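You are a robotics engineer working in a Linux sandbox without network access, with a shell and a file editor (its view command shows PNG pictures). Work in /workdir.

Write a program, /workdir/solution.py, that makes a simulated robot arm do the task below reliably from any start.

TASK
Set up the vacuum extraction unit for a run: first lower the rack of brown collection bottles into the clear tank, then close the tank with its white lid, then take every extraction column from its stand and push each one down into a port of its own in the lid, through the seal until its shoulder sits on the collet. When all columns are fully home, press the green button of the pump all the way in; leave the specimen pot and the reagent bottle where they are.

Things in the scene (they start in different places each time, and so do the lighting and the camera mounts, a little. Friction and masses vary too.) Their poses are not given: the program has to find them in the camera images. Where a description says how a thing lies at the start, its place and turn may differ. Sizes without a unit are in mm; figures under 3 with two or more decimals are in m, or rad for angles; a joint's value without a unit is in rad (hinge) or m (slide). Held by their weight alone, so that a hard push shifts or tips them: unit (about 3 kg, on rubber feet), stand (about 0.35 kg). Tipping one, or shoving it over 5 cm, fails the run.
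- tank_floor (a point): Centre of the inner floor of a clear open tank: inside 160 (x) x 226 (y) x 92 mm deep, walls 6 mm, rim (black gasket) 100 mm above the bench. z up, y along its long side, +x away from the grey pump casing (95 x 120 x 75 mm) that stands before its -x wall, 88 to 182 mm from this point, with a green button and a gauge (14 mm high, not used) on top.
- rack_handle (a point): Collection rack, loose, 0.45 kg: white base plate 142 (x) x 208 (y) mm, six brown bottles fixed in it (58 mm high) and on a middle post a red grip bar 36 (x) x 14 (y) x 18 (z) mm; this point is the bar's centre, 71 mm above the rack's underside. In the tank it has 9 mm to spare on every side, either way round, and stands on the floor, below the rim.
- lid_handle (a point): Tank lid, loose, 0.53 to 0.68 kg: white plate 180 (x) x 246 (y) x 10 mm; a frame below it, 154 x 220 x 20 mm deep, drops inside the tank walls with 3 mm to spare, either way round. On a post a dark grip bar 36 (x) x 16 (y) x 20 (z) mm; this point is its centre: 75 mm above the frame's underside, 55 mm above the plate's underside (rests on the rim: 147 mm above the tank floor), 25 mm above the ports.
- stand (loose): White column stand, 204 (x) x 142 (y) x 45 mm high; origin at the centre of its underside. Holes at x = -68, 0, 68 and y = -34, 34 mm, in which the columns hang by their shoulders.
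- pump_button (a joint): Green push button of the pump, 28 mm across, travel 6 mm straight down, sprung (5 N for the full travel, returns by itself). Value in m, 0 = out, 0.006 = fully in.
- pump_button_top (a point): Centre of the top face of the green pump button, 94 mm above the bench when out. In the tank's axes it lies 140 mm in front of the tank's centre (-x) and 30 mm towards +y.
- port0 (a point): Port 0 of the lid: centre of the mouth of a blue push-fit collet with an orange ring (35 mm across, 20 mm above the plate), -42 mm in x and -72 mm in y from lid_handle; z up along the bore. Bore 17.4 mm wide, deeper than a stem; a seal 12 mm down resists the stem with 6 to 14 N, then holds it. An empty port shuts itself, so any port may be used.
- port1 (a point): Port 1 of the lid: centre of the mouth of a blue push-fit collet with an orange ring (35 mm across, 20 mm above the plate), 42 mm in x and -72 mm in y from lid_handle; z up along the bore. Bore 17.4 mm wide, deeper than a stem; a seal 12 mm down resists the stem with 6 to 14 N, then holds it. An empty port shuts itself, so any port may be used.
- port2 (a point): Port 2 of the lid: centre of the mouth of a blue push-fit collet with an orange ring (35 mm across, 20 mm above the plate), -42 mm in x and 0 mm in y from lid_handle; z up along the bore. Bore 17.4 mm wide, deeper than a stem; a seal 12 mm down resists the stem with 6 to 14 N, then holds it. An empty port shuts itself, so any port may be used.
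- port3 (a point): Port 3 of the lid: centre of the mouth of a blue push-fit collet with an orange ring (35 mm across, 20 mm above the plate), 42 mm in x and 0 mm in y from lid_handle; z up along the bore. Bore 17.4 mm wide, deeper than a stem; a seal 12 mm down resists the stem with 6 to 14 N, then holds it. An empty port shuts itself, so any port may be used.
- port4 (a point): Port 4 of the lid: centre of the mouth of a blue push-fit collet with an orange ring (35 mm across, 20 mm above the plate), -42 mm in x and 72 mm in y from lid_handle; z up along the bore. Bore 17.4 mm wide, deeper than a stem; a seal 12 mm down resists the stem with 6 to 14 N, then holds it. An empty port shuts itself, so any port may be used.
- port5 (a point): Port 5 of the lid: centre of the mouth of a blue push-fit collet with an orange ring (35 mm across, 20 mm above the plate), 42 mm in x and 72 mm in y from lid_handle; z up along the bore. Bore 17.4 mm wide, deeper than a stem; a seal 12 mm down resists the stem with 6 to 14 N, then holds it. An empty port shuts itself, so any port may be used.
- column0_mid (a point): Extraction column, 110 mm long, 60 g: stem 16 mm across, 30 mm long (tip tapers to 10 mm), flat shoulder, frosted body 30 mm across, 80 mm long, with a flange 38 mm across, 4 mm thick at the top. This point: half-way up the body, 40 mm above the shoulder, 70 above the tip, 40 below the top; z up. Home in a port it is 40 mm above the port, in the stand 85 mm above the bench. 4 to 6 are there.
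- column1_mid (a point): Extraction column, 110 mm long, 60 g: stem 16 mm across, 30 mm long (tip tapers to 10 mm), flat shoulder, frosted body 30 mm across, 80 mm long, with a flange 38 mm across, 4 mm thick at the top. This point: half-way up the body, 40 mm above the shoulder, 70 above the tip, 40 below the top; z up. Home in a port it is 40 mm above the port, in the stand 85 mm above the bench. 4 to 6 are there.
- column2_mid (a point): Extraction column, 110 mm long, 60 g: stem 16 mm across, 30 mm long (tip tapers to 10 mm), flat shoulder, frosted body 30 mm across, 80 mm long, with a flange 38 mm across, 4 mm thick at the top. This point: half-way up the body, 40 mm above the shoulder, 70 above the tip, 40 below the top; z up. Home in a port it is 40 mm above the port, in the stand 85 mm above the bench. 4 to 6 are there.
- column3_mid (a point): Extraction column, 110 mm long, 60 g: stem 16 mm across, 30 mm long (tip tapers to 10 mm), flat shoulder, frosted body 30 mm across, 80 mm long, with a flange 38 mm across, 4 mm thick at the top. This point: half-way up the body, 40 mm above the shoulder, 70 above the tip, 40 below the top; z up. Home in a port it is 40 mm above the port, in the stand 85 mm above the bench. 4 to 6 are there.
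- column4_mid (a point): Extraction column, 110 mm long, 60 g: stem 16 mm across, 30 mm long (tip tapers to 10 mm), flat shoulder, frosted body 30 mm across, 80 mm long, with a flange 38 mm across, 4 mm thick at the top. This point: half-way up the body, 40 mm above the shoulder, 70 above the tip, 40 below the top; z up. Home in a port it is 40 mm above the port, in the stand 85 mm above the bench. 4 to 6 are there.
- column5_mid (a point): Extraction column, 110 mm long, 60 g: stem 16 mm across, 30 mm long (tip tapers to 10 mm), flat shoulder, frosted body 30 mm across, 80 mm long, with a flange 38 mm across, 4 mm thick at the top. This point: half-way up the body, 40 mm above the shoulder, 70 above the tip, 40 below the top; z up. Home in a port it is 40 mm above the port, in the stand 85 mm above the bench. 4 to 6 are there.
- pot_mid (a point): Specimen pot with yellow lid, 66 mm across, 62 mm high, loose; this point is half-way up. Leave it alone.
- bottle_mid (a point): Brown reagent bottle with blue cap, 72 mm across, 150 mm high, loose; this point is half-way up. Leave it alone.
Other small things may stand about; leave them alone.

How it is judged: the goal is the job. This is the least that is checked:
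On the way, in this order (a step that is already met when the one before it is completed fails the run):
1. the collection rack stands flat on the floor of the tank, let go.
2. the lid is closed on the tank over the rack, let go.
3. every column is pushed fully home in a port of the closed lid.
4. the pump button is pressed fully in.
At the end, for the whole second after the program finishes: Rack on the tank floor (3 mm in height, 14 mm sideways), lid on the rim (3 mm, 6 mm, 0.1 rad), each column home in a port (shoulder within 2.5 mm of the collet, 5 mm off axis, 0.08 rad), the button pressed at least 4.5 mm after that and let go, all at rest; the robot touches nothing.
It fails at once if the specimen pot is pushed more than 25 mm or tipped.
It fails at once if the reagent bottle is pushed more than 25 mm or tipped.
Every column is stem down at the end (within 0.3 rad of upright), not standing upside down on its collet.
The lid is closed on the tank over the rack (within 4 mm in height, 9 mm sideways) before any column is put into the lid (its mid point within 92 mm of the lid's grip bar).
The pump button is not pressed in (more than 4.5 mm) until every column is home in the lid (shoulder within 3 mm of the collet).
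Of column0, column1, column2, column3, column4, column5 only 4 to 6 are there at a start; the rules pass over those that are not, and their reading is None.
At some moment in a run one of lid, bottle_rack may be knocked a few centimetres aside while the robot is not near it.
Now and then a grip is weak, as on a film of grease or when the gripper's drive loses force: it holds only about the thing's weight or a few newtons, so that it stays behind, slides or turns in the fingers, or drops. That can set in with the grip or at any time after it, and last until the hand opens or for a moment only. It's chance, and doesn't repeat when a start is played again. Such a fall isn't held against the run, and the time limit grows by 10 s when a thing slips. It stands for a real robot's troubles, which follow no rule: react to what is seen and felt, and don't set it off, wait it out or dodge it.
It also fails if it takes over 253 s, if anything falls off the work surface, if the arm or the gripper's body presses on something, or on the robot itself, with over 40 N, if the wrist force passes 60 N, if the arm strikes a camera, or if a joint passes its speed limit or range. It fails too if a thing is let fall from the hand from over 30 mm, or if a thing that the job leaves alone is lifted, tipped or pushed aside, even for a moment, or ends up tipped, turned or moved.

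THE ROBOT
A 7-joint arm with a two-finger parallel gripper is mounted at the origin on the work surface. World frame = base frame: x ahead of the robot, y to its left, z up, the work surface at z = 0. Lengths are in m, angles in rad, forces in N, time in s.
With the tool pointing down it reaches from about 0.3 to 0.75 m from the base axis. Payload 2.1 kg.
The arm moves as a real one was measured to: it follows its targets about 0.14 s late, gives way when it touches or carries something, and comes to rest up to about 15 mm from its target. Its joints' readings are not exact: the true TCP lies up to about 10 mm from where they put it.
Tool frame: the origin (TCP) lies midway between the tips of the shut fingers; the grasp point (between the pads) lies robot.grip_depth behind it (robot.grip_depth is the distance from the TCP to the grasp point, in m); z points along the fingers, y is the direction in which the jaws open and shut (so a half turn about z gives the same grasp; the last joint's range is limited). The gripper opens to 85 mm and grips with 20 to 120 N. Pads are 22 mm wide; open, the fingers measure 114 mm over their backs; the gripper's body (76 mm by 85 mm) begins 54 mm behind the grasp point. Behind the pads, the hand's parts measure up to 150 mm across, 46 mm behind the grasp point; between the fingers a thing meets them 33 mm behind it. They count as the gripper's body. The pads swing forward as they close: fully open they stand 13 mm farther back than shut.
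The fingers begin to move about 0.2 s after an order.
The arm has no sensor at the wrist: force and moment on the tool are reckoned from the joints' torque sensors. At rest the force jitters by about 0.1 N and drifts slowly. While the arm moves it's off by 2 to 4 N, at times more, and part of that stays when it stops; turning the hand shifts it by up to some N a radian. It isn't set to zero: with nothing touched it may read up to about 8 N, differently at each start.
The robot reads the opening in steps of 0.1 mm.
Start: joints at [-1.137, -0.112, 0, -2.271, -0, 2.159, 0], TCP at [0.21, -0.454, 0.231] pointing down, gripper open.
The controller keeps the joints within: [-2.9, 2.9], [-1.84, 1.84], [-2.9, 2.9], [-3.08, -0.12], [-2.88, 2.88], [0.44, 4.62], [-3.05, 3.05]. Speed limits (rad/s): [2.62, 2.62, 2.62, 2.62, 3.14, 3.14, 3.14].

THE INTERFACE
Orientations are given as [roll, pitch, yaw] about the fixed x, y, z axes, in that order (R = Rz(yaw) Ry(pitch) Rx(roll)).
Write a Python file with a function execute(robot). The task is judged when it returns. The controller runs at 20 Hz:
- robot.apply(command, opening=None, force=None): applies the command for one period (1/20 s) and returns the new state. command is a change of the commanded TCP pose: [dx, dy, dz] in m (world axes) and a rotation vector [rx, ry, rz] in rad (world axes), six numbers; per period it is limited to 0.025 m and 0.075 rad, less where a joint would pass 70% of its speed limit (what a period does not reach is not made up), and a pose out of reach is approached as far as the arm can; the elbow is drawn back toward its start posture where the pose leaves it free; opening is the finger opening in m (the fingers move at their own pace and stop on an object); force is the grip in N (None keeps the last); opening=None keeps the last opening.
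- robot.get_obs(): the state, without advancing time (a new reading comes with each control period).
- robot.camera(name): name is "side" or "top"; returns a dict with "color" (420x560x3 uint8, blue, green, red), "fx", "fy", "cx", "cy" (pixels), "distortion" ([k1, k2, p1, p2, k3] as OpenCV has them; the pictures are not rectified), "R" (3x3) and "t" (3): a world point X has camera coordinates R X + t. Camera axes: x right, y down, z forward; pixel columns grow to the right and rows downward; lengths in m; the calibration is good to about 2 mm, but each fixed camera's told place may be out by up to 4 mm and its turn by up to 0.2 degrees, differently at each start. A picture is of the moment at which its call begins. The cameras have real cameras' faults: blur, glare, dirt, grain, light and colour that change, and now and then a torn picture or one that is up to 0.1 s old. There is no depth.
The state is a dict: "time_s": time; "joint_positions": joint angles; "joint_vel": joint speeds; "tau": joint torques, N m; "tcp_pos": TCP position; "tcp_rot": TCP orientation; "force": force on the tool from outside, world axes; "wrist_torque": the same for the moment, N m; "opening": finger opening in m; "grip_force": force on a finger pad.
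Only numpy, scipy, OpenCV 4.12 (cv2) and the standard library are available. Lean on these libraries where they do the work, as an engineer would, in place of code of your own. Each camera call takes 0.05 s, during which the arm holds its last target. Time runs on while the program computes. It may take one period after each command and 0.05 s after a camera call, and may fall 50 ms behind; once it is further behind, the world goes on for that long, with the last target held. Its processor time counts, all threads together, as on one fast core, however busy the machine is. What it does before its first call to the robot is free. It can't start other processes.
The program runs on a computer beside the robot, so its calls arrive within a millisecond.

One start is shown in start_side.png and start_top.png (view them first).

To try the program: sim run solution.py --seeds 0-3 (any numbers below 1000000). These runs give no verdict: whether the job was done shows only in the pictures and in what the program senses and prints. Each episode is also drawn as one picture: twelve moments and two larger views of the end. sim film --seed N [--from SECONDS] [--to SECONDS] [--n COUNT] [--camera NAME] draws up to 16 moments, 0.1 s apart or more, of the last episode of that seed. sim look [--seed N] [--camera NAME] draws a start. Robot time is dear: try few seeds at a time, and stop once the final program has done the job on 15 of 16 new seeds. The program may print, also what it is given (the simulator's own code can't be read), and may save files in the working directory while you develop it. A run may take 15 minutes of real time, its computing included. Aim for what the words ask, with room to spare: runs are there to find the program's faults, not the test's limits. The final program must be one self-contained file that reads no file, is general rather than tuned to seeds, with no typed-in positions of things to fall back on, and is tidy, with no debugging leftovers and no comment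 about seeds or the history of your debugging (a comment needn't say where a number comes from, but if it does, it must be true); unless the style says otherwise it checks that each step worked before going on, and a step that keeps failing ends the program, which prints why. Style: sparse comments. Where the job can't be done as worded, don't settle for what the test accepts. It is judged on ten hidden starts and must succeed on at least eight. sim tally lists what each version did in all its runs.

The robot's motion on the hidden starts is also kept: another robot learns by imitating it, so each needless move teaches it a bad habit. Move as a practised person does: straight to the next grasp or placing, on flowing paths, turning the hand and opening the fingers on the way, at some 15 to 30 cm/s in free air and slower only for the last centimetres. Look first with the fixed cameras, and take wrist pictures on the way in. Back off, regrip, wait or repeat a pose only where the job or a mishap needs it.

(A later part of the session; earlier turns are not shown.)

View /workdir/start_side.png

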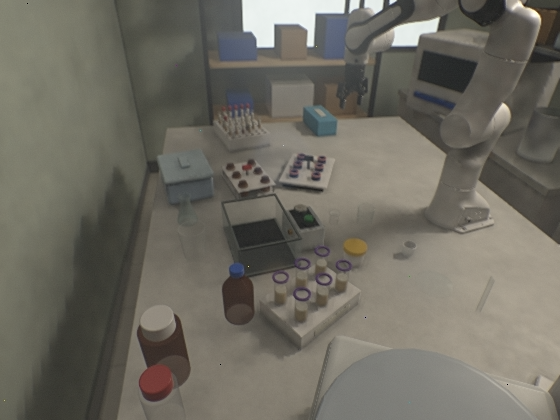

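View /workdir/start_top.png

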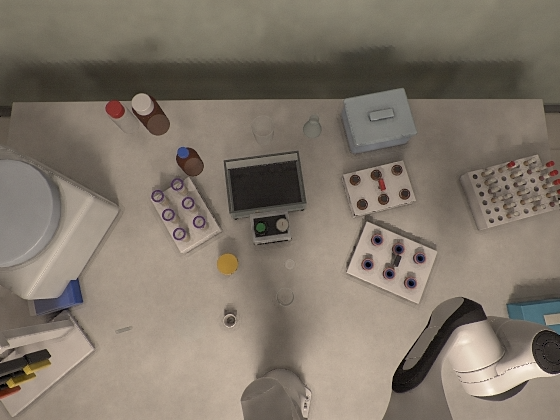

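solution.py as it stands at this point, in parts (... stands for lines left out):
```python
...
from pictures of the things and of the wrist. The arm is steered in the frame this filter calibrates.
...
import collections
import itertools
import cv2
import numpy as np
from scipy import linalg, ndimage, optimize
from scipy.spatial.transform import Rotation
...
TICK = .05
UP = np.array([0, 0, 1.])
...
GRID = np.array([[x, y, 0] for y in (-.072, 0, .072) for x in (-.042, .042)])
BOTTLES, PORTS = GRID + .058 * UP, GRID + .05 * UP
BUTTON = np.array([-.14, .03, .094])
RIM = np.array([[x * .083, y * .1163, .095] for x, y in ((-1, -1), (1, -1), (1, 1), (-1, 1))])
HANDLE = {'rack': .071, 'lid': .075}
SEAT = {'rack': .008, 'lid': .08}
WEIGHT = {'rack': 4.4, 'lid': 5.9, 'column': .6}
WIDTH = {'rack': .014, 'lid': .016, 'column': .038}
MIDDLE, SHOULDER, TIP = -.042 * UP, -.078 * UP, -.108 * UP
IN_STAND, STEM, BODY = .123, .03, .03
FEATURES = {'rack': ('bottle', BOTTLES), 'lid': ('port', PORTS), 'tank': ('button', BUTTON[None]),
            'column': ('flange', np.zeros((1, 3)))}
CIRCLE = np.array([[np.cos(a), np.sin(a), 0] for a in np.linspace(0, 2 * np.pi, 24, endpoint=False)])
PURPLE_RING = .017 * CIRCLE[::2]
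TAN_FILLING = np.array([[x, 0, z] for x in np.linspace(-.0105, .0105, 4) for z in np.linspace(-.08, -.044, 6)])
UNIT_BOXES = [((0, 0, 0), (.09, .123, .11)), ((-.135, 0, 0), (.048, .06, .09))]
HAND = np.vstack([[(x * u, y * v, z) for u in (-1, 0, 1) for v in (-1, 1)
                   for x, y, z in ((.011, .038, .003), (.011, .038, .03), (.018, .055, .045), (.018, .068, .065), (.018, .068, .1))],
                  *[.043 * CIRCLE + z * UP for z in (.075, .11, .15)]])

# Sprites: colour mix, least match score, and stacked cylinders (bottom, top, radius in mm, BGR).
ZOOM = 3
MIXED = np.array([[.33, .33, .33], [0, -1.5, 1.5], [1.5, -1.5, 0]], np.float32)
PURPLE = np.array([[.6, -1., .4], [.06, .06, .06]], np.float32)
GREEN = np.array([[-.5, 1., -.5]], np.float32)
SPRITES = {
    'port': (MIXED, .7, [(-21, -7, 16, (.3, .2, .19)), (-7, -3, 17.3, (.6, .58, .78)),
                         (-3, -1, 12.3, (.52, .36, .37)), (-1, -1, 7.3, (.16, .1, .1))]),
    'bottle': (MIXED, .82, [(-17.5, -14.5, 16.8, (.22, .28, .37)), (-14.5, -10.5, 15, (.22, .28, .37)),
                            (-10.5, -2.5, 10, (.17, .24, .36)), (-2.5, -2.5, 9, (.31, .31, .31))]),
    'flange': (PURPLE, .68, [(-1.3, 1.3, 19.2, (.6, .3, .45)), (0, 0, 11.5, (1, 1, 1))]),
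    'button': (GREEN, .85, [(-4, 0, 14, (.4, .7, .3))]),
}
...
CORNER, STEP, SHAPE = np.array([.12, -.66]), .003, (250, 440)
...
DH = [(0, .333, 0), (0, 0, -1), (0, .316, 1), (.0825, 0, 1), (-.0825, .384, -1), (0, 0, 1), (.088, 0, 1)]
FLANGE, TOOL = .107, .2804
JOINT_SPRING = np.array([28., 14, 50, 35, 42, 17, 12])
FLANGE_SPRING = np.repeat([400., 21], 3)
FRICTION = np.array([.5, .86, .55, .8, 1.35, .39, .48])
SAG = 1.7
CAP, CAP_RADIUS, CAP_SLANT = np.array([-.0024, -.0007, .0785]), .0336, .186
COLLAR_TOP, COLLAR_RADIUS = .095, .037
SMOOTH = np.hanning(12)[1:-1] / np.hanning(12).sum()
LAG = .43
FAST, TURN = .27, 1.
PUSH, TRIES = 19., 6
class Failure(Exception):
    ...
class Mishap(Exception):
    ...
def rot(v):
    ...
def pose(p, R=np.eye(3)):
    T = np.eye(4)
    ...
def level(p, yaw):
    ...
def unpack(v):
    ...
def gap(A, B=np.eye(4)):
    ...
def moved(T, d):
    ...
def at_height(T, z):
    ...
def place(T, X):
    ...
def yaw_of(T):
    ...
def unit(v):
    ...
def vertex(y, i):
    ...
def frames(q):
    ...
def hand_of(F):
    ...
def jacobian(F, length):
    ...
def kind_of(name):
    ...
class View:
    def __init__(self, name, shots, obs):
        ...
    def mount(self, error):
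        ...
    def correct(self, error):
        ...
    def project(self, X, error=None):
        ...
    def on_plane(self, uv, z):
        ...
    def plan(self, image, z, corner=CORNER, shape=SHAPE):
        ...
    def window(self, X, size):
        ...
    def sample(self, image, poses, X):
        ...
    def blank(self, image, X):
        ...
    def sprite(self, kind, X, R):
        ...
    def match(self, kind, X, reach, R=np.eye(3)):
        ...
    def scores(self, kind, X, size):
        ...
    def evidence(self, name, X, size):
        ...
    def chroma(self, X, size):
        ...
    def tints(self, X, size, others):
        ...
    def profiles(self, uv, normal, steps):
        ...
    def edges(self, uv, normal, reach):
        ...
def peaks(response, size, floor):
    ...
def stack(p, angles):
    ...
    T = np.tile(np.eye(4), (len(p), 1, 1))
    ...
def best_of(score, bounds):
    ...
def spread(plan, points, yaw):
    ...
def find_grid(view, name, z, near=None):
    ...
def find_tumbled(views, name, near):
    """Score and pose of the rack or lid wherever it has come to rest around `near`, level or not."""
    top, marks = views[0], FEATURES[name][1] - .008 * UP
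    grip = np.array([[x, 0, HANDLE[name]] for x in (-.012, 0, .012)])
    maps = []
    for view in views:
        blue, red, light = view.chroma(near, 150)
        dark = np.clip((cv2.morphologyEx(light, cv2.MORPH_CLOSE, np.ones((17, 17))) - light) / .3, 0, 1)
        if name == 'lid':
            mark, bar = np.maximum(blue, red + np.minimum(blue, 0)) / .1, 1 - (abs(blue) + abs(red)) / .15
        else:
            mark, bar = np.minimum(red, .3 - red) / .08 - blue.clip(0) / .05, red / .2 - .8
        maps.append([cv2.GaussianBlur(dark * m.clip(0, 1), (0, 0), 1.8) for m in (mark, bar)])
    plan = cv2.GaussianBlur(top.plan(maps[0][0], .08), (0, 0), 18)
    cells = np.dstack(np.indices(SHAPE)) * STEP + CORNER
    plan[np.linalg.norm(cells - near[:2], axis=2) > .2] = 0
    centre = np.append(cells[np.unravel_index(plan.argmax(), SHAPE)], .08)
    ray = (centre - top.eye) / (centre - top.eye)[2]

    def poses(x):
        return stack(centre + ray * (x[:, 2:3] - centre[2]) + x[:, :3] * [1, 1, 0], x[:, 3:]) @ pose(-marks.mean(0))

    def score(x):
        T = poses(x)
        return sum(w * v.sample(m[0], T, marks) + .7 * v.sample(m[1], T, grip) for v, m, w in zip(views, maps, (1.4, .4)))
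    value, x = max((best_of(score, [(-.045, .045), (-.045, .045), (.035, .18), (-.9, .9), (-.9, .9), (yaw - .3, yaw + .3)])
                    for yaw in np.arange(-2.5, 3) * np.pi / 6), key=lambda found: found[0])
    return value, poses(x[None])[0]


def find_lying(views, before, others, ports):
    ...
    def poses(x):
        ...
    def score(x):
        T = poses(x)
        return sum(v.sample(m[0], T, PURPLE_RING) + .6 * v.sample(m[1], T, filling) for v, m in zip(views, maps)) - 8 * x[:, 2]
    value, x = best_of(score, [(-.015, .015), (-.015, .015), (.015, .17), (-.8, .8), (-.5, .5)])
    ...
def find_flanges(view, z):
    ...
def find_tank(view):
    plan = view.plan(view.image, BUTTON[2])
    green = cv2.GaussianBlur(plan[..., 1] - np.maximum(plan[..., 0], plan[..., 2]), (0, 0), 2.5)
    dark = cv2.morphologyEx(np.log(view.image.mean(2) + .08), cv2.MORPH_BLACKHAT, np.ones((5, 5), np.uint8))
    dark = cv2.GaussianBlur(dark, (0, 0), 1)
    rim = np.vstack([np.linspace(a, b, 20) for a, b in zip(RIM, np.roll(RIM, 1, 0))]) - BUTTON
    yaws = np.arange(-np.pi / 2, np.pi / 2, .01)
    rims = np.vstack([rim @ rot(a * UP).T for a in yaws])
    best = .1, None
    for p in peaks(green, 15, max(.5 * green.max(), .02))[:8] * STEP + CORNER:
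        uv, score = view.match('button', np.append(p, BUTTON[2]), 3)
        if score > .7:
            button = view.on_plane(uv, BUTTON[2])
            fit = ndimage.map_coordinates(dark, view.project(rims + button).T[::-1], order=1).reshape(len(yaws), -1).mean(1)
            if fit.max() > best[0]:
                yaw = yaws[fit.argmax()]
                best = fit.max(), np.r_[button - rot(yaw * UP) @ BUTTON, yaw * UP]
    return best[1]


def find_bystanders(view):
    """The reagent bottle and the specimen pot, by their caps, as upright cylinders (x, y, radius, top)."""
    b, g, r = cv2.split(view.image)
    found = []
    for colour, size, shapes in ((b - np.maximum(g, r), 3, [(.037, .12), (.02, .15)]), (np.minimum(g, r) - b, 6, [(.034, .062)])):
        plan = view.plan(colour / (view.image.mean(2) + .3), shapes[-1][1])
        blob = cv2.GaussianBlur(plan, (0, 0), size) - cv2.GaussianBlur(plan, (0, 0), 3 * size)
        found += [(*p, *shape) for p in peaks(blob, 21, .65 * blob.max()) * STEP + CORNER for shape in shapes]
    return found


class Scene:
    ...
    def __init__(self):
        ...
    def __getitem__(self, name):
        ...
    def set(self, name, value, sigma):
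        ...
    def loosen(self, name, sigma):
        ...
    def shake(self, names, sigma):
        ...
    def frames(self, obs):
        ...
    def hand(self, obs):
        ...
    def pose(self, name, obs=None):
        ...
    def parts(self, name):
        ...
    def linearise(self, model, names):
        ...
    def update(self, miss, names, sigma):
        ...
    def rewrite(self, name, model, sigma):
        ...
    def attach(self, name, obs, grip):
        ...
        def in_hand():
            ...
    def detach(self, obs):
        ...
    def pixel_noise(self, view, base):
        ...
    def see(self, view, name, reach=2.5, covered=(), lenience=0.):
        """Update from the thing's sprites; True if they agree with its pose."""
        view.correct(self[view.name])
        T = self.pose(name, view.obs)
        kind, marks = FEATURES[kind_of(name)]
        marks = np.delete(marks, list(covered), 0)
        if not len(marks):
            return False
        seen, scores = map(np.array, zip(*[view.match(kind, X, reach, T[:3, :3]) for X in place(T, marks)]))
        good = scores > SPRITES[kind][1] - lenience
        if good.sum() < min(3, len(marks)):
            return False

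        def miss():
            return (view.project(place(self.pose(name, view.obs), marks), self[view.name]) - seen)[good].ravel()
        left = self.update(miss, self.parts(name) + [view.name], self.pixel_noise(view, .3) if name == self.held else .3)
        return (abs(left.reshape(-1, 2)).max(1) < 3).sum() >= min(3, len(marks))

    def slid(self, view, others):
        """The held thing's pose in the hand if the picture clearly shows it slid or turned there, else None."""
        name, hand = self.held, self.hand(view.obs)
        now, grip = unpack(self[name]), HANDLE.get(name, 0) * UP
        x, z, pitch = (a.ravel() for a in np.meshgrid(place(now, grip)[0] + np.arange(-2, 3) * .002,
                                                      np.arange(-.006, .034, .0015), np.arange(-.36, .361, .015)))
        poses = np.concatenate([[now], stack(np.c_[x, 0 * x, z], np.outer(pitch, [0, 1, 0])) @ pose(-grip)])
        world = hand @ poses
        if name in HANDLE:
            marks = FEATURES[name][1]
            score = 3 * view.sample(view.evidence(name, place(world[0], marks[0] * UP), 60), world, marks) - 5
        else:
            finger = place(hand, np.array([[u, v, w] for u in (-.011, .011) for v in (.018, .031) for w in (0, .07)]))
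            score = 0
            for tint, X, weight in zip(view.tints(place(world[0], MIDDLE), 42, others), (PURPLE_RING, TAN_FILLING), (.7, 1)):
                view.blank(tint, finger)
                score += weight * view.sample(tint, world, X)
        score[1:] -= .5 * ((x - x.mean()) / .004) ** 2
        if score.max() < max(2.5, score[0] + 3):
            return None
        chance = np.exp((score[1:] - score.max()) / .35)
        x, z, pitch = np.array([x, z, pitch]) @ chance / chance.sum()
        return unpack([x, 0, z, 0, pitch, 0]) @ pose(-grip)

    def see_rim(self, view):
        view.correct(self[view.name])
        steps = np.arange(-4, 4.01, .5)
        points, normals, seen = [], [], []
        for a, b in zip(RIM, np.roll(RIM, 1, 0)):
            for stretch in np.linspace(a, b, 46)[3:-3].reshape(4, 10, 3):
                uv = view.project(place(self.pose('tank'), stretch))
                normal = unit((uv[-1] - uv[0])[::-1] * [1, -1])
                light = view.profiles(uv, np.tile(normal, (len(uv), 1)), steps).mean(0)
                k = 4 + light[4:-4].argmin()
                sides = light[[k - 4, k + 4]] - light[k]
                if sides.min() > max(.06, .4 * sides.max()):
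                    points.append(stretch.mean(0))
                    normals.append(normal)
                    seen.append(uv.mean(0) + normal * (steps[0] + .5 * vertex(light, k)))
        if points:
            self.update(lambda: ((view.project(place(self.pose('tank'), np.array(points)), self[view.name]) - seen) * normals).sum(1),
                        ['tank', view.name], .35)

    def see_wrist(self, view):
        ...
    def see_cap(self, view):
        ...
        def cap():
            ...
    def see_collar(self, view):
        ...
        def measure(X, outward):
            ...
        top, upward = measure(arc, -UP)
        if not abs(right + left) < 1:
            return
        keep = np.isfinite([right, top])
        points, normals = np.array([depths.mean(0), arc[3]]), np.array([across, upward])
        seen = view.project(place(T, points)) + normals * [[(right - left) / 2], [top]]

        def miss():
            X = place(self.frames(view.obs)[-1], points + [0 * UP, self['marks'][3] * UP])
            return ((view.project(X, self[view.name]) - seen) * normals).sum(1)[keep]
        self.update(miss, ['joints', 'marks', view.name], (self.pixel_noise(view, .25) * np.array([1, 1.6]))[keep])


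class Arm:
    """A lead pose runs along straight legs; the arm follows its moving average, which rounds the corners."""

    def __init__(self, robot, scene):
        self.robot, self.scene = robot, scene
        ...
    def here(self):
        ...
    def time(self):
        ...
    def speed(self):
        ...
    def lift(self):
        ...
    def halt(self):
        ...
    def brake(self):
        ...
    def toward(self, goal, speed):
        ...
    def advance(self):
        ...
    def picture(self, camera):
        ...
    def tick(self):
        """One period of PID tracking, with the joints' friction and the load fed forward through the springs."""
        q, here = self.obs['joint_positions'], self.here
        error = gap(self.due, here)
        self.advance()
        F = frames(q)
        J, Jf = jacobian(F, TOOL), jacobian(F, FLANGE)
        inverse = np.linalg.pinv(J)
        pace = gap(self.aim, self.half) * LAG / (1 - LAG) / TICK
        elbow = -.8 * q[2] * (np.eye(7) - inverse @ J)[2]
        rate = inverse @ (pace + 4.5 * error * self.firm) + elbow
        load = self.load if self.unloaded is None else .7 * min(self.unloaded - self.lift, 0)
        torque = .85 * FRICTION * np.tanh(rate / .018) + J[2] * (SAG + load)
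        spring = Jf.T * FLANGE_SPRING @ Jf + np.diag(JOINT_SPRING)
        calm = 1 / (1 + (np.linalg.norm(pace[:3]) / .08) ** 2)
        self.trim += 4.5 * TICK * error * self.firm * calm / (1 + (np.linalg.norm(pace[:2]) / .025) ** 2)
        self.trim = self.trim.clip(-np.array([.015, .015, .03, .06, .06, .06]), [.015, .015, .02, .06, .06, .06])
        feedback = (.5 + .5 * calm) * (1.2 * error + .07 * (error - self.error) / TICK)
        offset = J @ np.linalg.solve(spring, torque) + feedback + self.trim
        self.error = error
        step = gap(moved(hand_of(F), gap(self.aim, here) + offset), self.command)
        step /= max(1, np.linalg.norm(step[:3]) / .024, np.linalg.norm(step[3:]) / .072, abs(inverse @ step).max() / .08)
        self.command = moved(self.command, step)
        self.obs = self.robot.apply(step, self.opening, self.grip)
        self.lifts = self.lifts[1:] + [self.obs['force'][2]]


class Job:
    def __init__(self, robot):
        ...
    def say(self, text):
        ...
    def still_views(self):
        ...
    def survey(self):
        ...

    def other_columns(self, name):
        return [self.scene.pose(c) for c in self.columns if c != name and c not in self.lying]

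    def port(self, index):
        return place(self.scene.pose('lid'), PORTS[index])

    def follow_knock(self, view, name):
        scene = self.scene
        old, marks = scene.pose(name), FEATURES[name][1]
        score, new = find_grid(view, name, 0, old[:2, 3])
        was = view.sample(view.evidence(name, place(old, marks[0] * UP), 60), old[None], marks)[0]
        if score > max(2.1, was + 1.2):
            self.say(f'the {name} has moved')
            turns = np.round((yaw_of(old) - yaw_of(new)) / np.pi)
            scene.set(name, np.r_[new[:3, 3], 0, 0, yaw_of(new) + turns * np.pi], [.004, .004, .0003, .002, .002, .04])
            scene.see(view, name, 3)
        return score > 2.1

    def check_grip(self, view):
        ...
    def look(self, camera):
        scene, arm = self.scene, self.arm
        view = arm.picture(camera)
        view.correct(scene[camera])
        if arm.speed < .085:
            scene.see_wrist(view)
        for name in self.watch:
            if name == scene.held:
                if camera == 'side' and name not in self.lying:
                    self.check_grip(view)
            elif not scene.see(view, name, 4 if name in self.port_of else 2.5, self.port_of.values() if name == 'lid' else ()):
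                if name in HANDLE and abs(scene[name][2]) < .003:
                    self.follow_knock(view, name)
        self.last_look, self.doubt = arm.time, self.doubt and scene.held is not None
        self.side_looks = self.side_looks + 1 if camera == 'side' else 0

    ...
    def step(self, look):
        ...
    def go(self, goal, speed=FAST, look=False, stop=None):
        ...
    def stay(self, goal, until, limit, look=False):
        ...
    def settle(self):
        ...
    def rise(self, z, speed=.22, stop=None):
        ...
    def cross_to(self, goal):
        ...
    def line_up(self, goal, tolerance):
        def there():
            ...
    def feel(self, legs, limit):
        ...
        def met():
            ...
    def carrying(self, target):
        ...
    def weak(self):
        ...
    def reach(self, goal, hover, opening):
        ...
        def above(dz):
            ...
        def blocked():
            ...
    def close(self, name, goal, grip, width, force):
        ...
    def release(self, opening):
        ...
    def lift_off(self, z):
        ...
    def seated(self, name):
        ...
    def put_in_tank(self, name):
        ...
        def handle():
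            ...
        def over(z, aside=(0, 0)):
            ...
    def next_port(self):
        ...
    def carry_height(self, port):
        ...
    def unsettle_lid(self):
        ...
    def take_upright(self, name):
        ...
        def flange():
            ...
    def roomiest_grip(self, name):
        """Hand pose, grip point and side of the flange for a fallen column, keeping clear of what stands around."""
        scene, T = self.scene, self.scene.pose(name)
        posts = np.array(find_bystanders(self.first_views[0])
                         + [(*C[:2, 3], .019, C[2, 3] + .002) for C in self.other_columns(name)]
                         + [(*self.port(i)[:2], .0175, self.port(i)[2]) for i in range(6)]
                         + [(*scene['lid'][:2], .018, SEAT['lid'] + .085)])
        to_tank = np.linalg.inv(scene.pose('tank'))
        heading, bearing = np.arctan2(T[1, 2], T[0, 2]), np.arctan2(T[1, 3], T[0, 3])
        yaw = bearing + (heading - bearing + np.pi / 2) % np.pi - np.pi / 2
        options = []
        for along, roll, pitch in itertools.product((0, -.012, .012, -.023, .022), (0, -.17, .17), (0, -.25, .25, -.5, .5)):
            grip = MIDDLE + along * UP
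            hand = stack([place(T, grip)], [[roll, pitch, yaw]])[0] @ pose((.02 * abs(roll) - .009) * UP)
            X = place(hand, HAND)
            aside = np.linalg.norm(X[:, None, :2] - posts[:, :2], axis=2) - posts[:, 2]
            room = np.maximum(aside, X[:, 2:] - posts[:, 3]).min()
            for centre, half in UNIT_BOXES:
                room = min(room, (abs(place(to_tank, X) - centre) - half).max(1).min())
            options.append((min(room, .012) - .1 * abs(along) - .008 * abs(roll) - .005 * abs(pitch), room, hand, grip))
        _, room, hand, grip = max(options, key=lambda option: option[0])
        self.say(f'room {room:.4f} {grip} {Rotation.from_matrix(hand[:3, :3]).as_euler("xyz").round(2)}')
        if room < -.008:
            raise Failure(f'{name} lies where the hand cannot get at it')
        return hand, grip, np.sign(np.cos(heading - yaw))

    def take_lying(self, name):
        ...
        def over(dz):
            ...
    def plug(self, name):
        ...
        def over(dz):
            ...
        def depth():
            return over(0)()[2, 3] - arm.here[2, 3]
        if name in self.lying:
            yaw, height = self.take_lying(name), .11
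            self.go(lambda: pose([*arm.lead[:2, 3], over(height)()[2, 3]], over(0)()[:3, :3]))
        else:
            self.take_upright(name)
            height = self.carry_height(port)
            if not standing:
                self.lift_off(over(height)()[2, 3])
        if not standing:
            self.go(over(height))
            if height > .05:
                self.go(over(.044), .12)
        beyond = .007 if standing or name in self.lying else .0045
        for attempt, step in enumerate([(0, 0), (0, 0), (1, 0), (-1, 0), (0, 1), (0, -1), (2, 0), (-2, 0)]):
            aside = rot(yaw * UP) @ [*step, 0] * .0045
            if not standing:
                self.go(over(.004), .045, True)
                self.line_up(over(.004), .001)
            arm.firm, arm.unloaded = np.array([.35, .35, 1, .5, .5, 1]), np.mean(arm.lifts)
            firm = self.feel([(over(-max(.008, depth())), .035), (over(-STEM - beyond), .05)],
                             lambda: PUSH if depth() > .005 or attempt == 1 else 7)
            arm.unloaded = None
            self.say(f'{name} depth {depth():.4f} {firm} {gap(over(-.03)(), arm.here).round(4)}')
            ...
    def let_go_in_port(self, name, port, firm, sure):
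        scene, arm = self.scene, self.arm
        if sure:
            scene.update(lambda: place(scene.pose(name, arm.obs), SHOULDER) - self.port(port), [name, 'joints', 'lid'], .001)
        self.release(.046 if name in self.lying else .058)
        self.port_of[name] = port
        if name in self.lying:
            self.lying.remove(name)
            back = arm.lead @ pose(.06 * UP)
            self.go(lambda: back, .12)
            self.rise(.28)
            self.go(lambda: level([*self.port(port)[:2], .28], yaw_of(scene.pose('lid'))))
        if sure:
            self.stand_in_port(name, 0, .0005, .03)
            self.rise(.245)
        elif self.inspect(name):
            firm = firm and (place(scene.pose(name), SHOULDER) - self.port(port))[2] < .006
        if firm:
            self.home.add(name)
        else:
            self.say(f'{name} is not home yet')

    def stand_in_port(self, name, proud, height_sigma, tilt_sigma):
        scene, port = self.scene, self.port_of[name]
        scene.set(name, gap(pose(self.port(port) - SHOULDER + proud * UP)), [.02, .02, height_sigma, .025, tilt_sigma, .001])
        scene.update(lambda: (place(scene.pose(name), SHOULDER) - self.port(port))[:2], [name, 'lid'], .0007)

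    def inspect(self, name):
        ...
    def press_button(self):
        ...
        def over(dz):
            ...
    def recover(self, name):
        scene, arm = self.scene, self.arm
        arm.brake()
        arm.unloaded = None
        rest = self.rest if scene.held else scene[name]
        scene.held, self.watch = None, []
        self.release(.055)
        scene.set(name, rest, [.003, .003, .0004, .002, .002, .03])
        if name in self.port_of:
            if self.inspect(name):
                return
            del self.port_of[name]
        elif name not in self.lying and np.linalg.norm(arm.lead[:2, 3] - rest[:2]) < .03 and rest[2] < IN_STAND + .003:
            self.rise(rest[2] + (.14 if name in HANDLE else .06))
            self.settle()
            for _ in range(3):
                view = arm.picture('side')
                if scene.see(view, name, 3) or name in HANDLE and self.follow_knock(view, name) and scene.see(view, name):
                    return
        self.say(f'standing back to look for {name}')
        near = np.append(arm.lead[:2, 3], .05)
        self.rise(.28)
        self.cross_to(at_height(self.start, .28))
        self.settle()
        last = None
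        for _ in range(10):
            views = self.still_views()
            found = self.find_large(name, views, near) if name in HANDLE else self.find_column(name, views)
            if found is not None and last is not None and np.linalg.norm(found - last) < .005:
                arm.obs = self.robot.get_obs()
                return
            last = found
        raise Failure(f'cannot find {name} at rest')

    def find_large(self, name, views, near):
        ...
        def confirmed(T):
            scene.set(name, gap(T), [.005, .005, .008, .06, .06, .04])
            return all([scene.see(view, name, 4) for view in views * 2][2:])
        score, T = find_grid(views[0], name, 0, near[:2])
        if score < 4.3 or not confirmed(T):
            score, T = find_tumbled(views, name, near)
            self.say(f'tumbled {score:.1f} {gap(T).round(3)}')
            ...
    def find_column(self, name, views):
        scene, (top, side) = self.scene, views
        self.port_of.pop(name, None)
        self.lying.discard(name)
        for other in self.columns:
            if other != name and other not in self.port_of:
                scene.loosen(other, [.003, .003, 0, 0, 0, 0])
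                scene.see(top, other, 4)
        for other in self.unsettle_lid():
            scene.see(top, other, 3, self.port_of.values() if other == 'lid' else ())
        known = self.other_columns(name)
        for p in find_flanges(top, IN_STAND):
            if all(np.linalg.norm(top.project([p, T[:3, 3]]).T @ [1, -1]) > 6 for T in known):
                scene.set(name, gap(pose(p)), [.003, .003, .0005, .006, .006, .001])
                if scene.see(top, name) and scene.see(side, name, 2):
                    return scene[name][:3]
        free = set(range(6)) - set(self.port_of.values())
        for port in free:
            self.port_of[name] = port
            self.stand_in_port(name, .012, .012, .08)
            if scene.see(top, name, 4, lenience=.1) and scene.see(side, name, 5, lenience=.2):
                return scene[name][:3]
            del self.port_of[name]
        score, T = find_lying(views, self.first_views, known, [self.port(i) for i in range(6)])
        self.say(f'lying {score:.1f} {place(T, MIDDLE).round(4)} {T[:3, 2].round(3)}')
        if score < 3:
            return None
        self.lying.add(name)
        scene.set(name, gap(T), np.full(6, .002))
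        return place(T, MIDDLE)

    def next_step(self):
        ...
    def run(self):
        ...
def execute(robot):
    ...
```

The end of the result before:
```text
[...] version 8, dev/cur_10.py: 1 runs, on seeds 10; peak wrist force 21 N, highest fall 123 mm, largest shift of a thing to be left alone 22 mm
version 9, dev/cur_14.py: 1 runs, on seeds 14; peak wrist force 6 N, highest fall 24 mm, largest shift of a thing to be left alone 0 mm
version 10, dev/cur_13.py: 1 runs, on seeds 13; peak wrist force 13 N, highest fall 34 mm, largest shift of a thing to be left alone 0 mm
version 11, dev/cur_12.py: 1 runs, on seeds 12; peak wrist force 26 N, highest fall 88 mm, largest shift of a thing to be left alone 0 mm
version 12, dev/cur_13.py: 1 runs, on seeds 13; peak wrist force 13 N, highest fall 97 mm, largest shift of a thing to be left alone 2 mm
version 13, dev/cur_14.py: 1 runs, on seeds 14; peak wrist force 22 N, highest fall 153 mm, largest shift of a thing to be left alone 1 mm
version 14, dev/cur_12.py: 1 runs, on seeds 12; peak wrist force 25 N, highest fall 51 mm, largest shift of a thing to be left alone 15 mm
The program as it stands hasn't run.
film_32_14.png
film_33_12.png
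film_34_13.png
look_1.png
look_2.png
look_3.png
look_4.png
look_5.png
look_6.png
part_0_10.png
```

```bash
cd /workdir && sed -n 1296,1325p solution.py; awk 'length>120{print FILENAME": "FNR": "length}' solution.py; python3 -m pyflakes solution.py 2>&1 | head
```

View /workdir/pics/film_32_14.png

View /workdir/pics/film_33_12.png

```text
        self.survey()
        tries = collections.Counter()
        while True:
            name = self.next_step()
            tries[name] += 1
            if tries[name] > TRIES:
                raise Failure(f'{name}: still not done after {TRIES} tries')
            try:
                if name in HANDLE:
                    self.put_in_tank(name)
                elif name != 'button':
                    self.plug(name)
                elif self.press_button():
                    return
            except Mishap as reason:
                self.say(f'{name}: {reason}')
                self.recover(name)


def execute(robot):
    job = Job(robot)
    try:
        job.run()
        job.say('done')
    except Failure as reason:
        job.say(f'stopped: {reason}')
solution.py: 37: 133
solution.py: 354: 122
solution.py: 355: 123
solution.py: 388: 127
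solution.py: 414: 124
solution.py: 425: 130
solution.py: 541: 121
solution.py: 558: 125
solution.py: 584: 134
solution.py: 726: 121
solution.py: 822: 127
solution.py: 1040: 124
solution.py: 1143: 125
solution.py: 1164: 125
solution.py: 1215: 122
```

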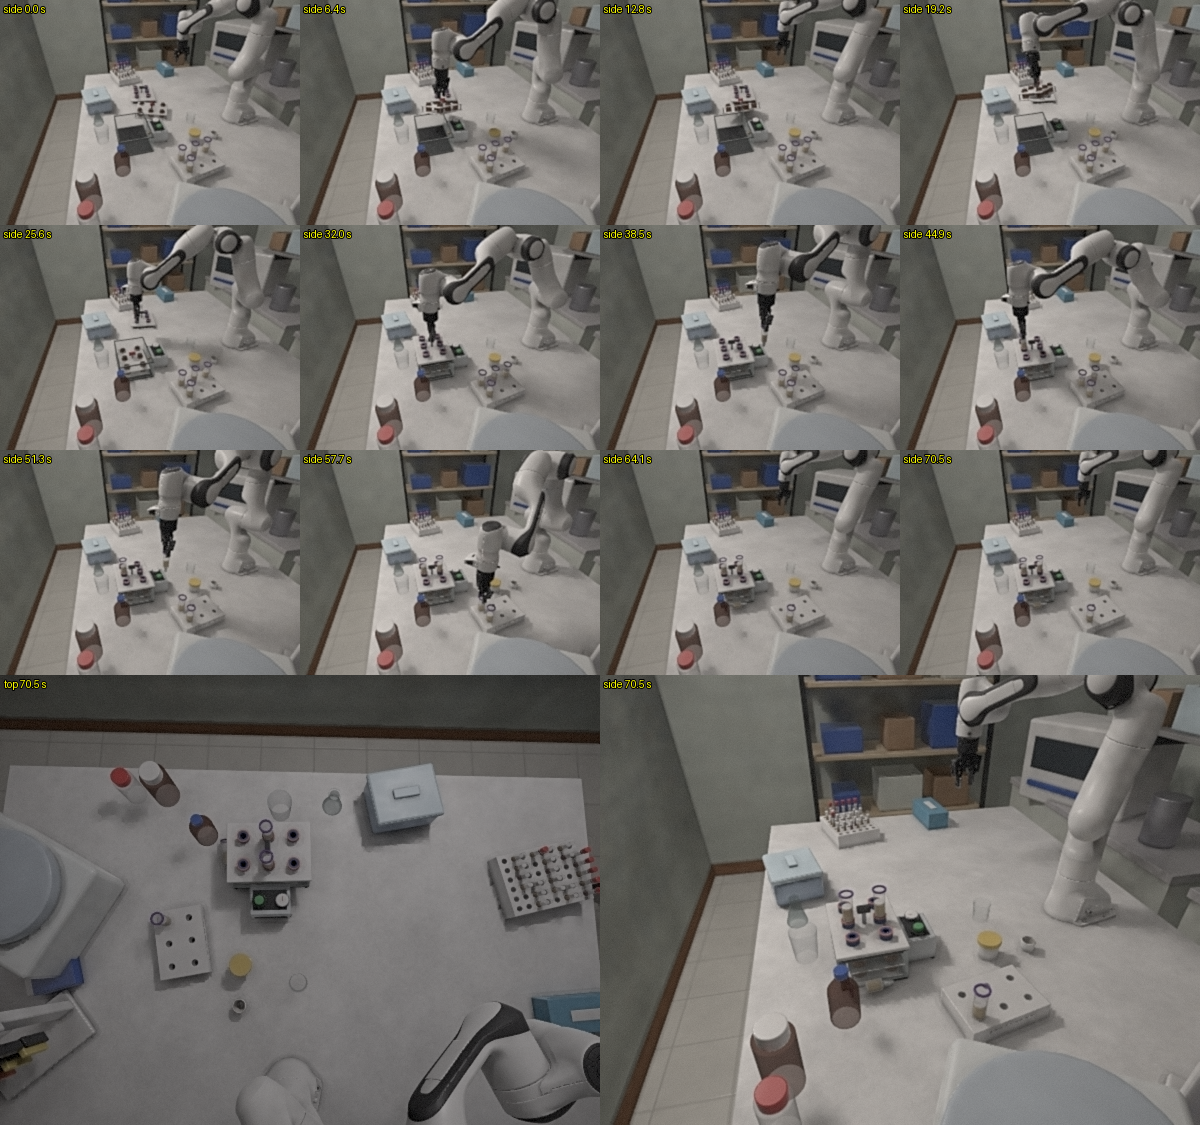

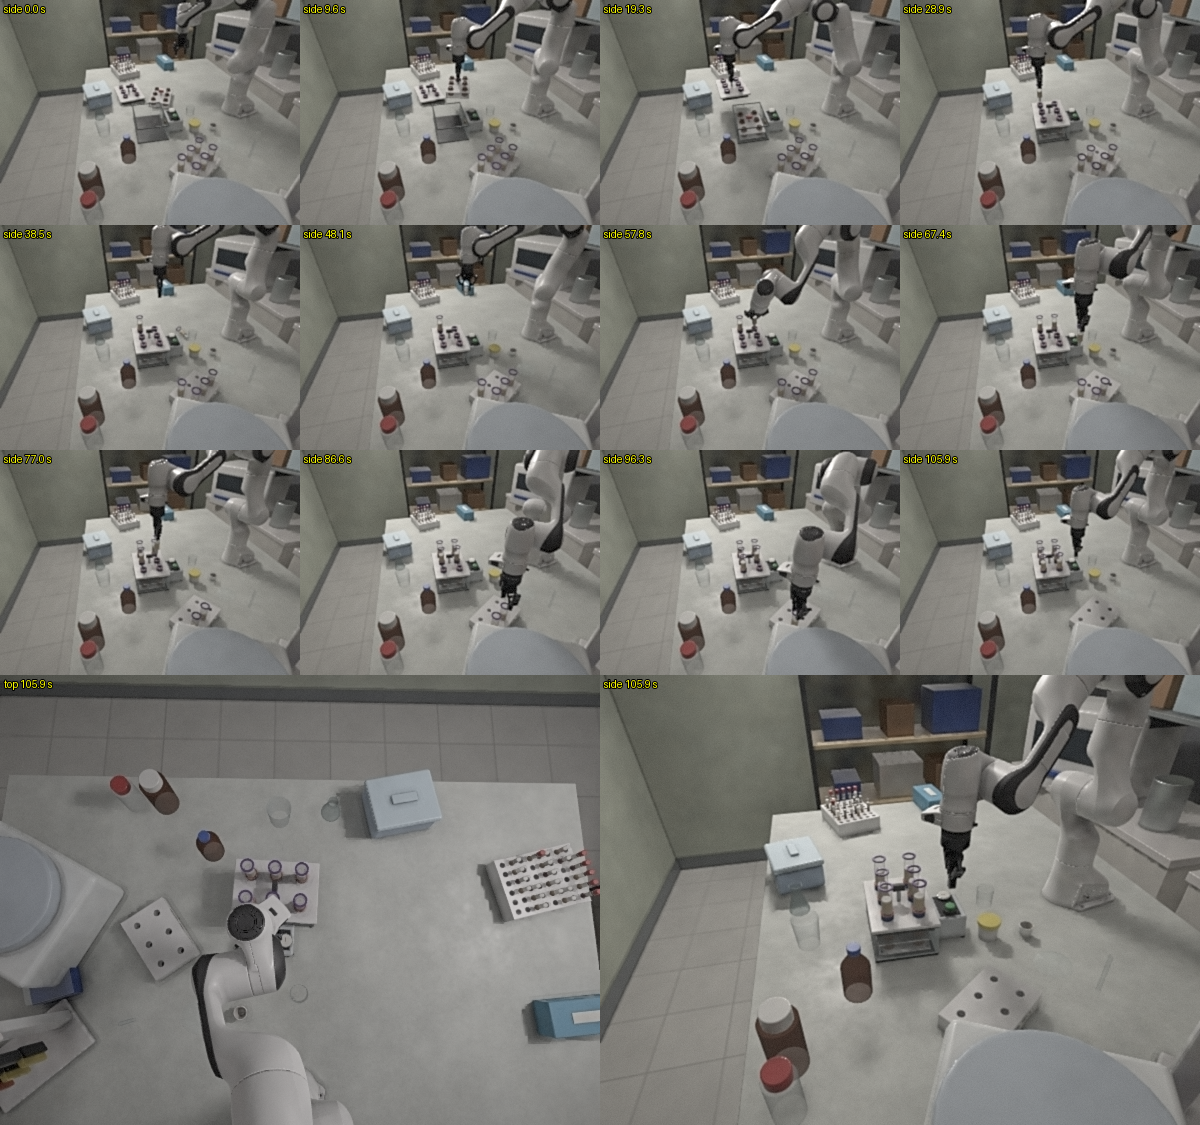

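```bash
cd /workdir && cp solution.py dev/before_tidy.py && python3 - <<'E'
import re
s=open('solution.py').read()
def rep(a,b):
    global s
    assert s.count(a)==1,(s.count(a),a)
    s=s.replace(a,b)
for start in ("self.say(f'room ","self.say(f'{name} depth ","self.say(f'tumbled ","self.say(f'lying "):
    s,n=re.subn(r'(?m)^ *'+re.escape(start)+r'.*\n','',s); assert n==1
rep('''UNIT_BOXES = [((0, 0, 0), (.09, .123, .11)), ((-.135, 0, 0), (.048, .06, .09))]
HAND = np.vstack([[(x * u, y * v, z) for u in (-1, 0, 1) for v in (-1, 1)
                   for x, y, z in ((.011, .038, .003), (.011, .038, .03), (.018, .055, .045), (.018, .068, .065), (.018, .068, .1))],
                  *[.043 * CIRCLE + z * UP for z in (.075, .11, .15)]])
''','''
# For clearances: the unit as boxes (centre, half size) in the tank's frame, and points on the half-open hand.
UNIT_BOXES = [((0, 0, 0), (.09, .123, .11)), ((-.135, 0, 0), (.048, .06, .09))]
FINGER = [(.011, .038, .003), (.011, .038, .03), (.018, .055, .045), (.018, .068, .065), (.018, .068, .1)]
HAND = np.vstack([[(x * u, y * v, z) for u in (-1, 0, 1) for v in (-1, 1) for x, y, z in FINGER],
                  *[.043 * CIRCLE + z * UP for z in (.075, .11, .15)]])
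''')
rep('''    value, x = max((best_of(score, [(-.045, .045), (-.045, .045), (.035, .18), (-.9, .9), (-.9, .9), (yaw - .3, yaw + .3)])
                    for yaw in np.arange(-2.5, 3) * np.pi / 6), key=lambda found: found[0])
''','''    bounds = [(-.045, .045), (-.045, .045), (.035, .18), (-.9, .9), (-.9, .9)]
    value, x = max((best_of(score, [*bounds, (yaw - .3, yaw + .3)]) for yaw in np.arange(-2.5, 3) * np.pi / 6),
                   key=lambda found: found[0])
''')
rep('''        return sum(w * v.sample(m[0], T, marks) + .7 * v.sample(m[1], T, grip) for v, m, w in zip(views, maps, (1.4, .4)))
''','''        return sum(w * v.sample(m[0], T, marks) + .7 * v.sample(m[1], T, grip)
                   for v, m, w in zip(views, maps, (1.4, .4)))
''')
rep('''        return sum(v.sample(m[0], T, PURPLE_RING) + .6 * v.sample(m[1], T, filling) for v, m in zip(views, maps)) - 8 * x[:, 2]
''','''        fit = sum(v.sample(m[0], T, PURPLE_RING) + .6 * v.sample(m[1], T, filling) for v, m in zip(views, maps))
        return fit - 8 * x[:, 2]
''')
rep('''            fit = ndimage.map_coordinates(dark, view.project(rims + button).T[::-1], order=1).reshape(len(yaws), -1).mean(1)
''','''            along = ndimage.map_coordinates(dark, view.project(rims + button).T[::-1], order=1)
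            fit = along.reshape(len(yaws), -1).mean(1)
''')
rep('''    for colour, size, shapes in ((b - np.maximum(g, r), 3, [(.037, .12), (.02, .15)]), (np.minimum(g, r) - b, 6, [(.034, .062)])):
''','''    for colour, size, shapes in ((b - np.maximum(g, r), 3, [(.037, .12), (.02, .15)]),
                                 (np.minimum(g, r) - b, 6, [(.034, .062)])):
''')
rep('''        left = self.update(miss, self.parts(name) + [view.name], self.pixel_noise(view, .3) if name == self.held else .3)
''','''        noise = self.pixel_noise(view, .3) if name == self.held else .3
        left = self.update(miss, self.parts(name) + [view.name], noise)
''')
rep('''            for tint, X, weight in zip(view.tints(place(world[0], MIDDLE), 42, others), (PURPLE_RING, TAN_FILLING), (.7, 1)):
''','''            tints = view.tints(place(world[0], MIDDLE), 42, others)
            for tint, X, weight in zip(tints, (PURPLE_RING, TAN_FILLING), (.7, 1)):
''')
rep('''        if points:
            self.update(lambda: ((view.project(place(self.pose('tank'), np.array(points)), self[view.name]) - seen) * normals).sum(1),
                        ['tank', view.name], .35)
''','''
        def miss():
            return ((view.project(place(self.pose('tank'), np.array(points)), self[view.name]) - seen) * normals).sum(1)
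        if points:
            self.update(miss, ['tank', view.name], .35)
''')
rep('''        step /= max(1, np.linalg.norm(step[:3]) / .024, np.linalg.norm(step[3:]) / .072, abs(inverse @ step).max() / .08)
''','''        step /= max(1, np.linalg.norm(step[:3]) / .024, np.linalg.norm(step[3:]) / .072,
                    abs(inverse @ step).max() / .08)
''')
rep('''            if name == scene.held:
                if camera == 'side' and name not in self.lying:
                    self.check_grip(view)
            elif not scene.see(view, name, 4 if name in self.port_of else 2.5, self.port_of.values() if name == 'lid' else ()):
''','''            if name == scene.held:
                if camera == 'side' and name not in self.lying:
                    self.check_grip(view)
            elif not scene.see(view, name, 4 if name in self.port_of else 2.5, self.covered(name)):
''')
rep('''            scene.see(top, other, 3, self.port_of.values() if other == 'lid' else ())
''','''            scene.see(top, other, 3, self.covered(other))
''')
rep('''    def follow_knock(self, view, name):
''','''    def covered(self, name):
        return self.port_of.values() if name == 'lid' else ()

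    def follow_knock(self, view, name):
''')
rep('''            options.append((min(room, .012) - .1 * abs(along) - .008 * abs(roll) - .005 * abs(pitch), room, hand, grip))
''','''            merit = min(room, .012) - .1 * abs(along) - .008 * abs(roll) - .005 * abs(pitch)
            options.append((merit, room, hand, grip))
''')
rep('''        for along, roll, pitch in itertools.product((0, -.012, .012, -.023, .022), (0, -.17, .17), (0, -.25, .25, -.5, .5)):
''','''        choices = (0, -.012, .012, -.023, .022), (0, -.17, .17), (0, -.25, .25, -.5, .5)
        for along, roll, pitch in itertools.product(*choices):
''')
rep('''            scene.update(lambda: place(scene.pose(name, arm.obs), SHOULDER) - self.port(port), [name, 'joints', 'lid'], .001)
''','''            scene.update(lambda: place(scene.pose(name, arm.obs), SHOULDER) - self.port(port),
                         [name, 'joints', 'lid'], .001)
''')
rep('''        scene.set(name, gap(pose(self.port(port) - SHOULDER + proud * UP)), [.02, .02, height_sigma, .025, tilt_sigma, .001])
''','''        flange = self.port(port) - SHOULDER + proud * UP
        scene.set(name, gap(pose(flange)), [.02, .02, height_sigma, .025, tilt_sigma, .001])
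''')
rep('''                if scene.see(view, name, 3) or name in HANDLE and self.follow_knock(view, name) and scene.see(view, name):
                    return
''','''                if scene.see(view, name, 3):
                    return
                if name in HANDLE and self.follow_knock(view, name) and scene.see(view, name):
                    return
''')
open('solution.py','w').write(s)
E
awk 'length>120{print FILENAME": "FNR": "length}' solution.py
python3 - <<'E'
import ast,re,collections
s=open('/workdir/solution.py').read()
t=ast.parse(s)
names=[n.name for n in ast.walk(t) if isinstance(n,(ast.FunctionDef,ast.ClassDef))]
names+=[n.id for a in t.body if isinstance(a,ast.Assign) for x in a.targets for n in ast.walk(x) if isinstance(n,ast.Name)]
names+=re.findall(r'self\.(\w+)',s)+['itertools','collections','linalg','ndimage','optimize']
print([n for n in set(names) if len(re.findall(r'\b'+n+r'\b',s))<2])
E
grep -n "say(" solution.py; sim --help | head -30
```

```text
['__getitem__', 'execute']
756:    def say(self, text):
810:            self.say(f'the {name} has moved')
821:            self.say(f'{name} has slipped in the fingers')
1006:            self.say(f'the {name} does not go down into the tank')
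1140:            self.say(f'{name} has missed the port')
1176:            self.say(f'{name} is not home yet')
1209:            self.say('the button did not go in to its stop')
1236:        self.say(f'standing back to look for {name}')
1328:                self.say(f'{name}: {reason}')
1336:        job.say('done')
1338:        job.say(f'stopped: {reason}')
usage: sim [-h] {run,look,film,tally} ...

positional arguments:
  {run,look,film,tally}

options:
  -h, --help            show this help message and exit
```

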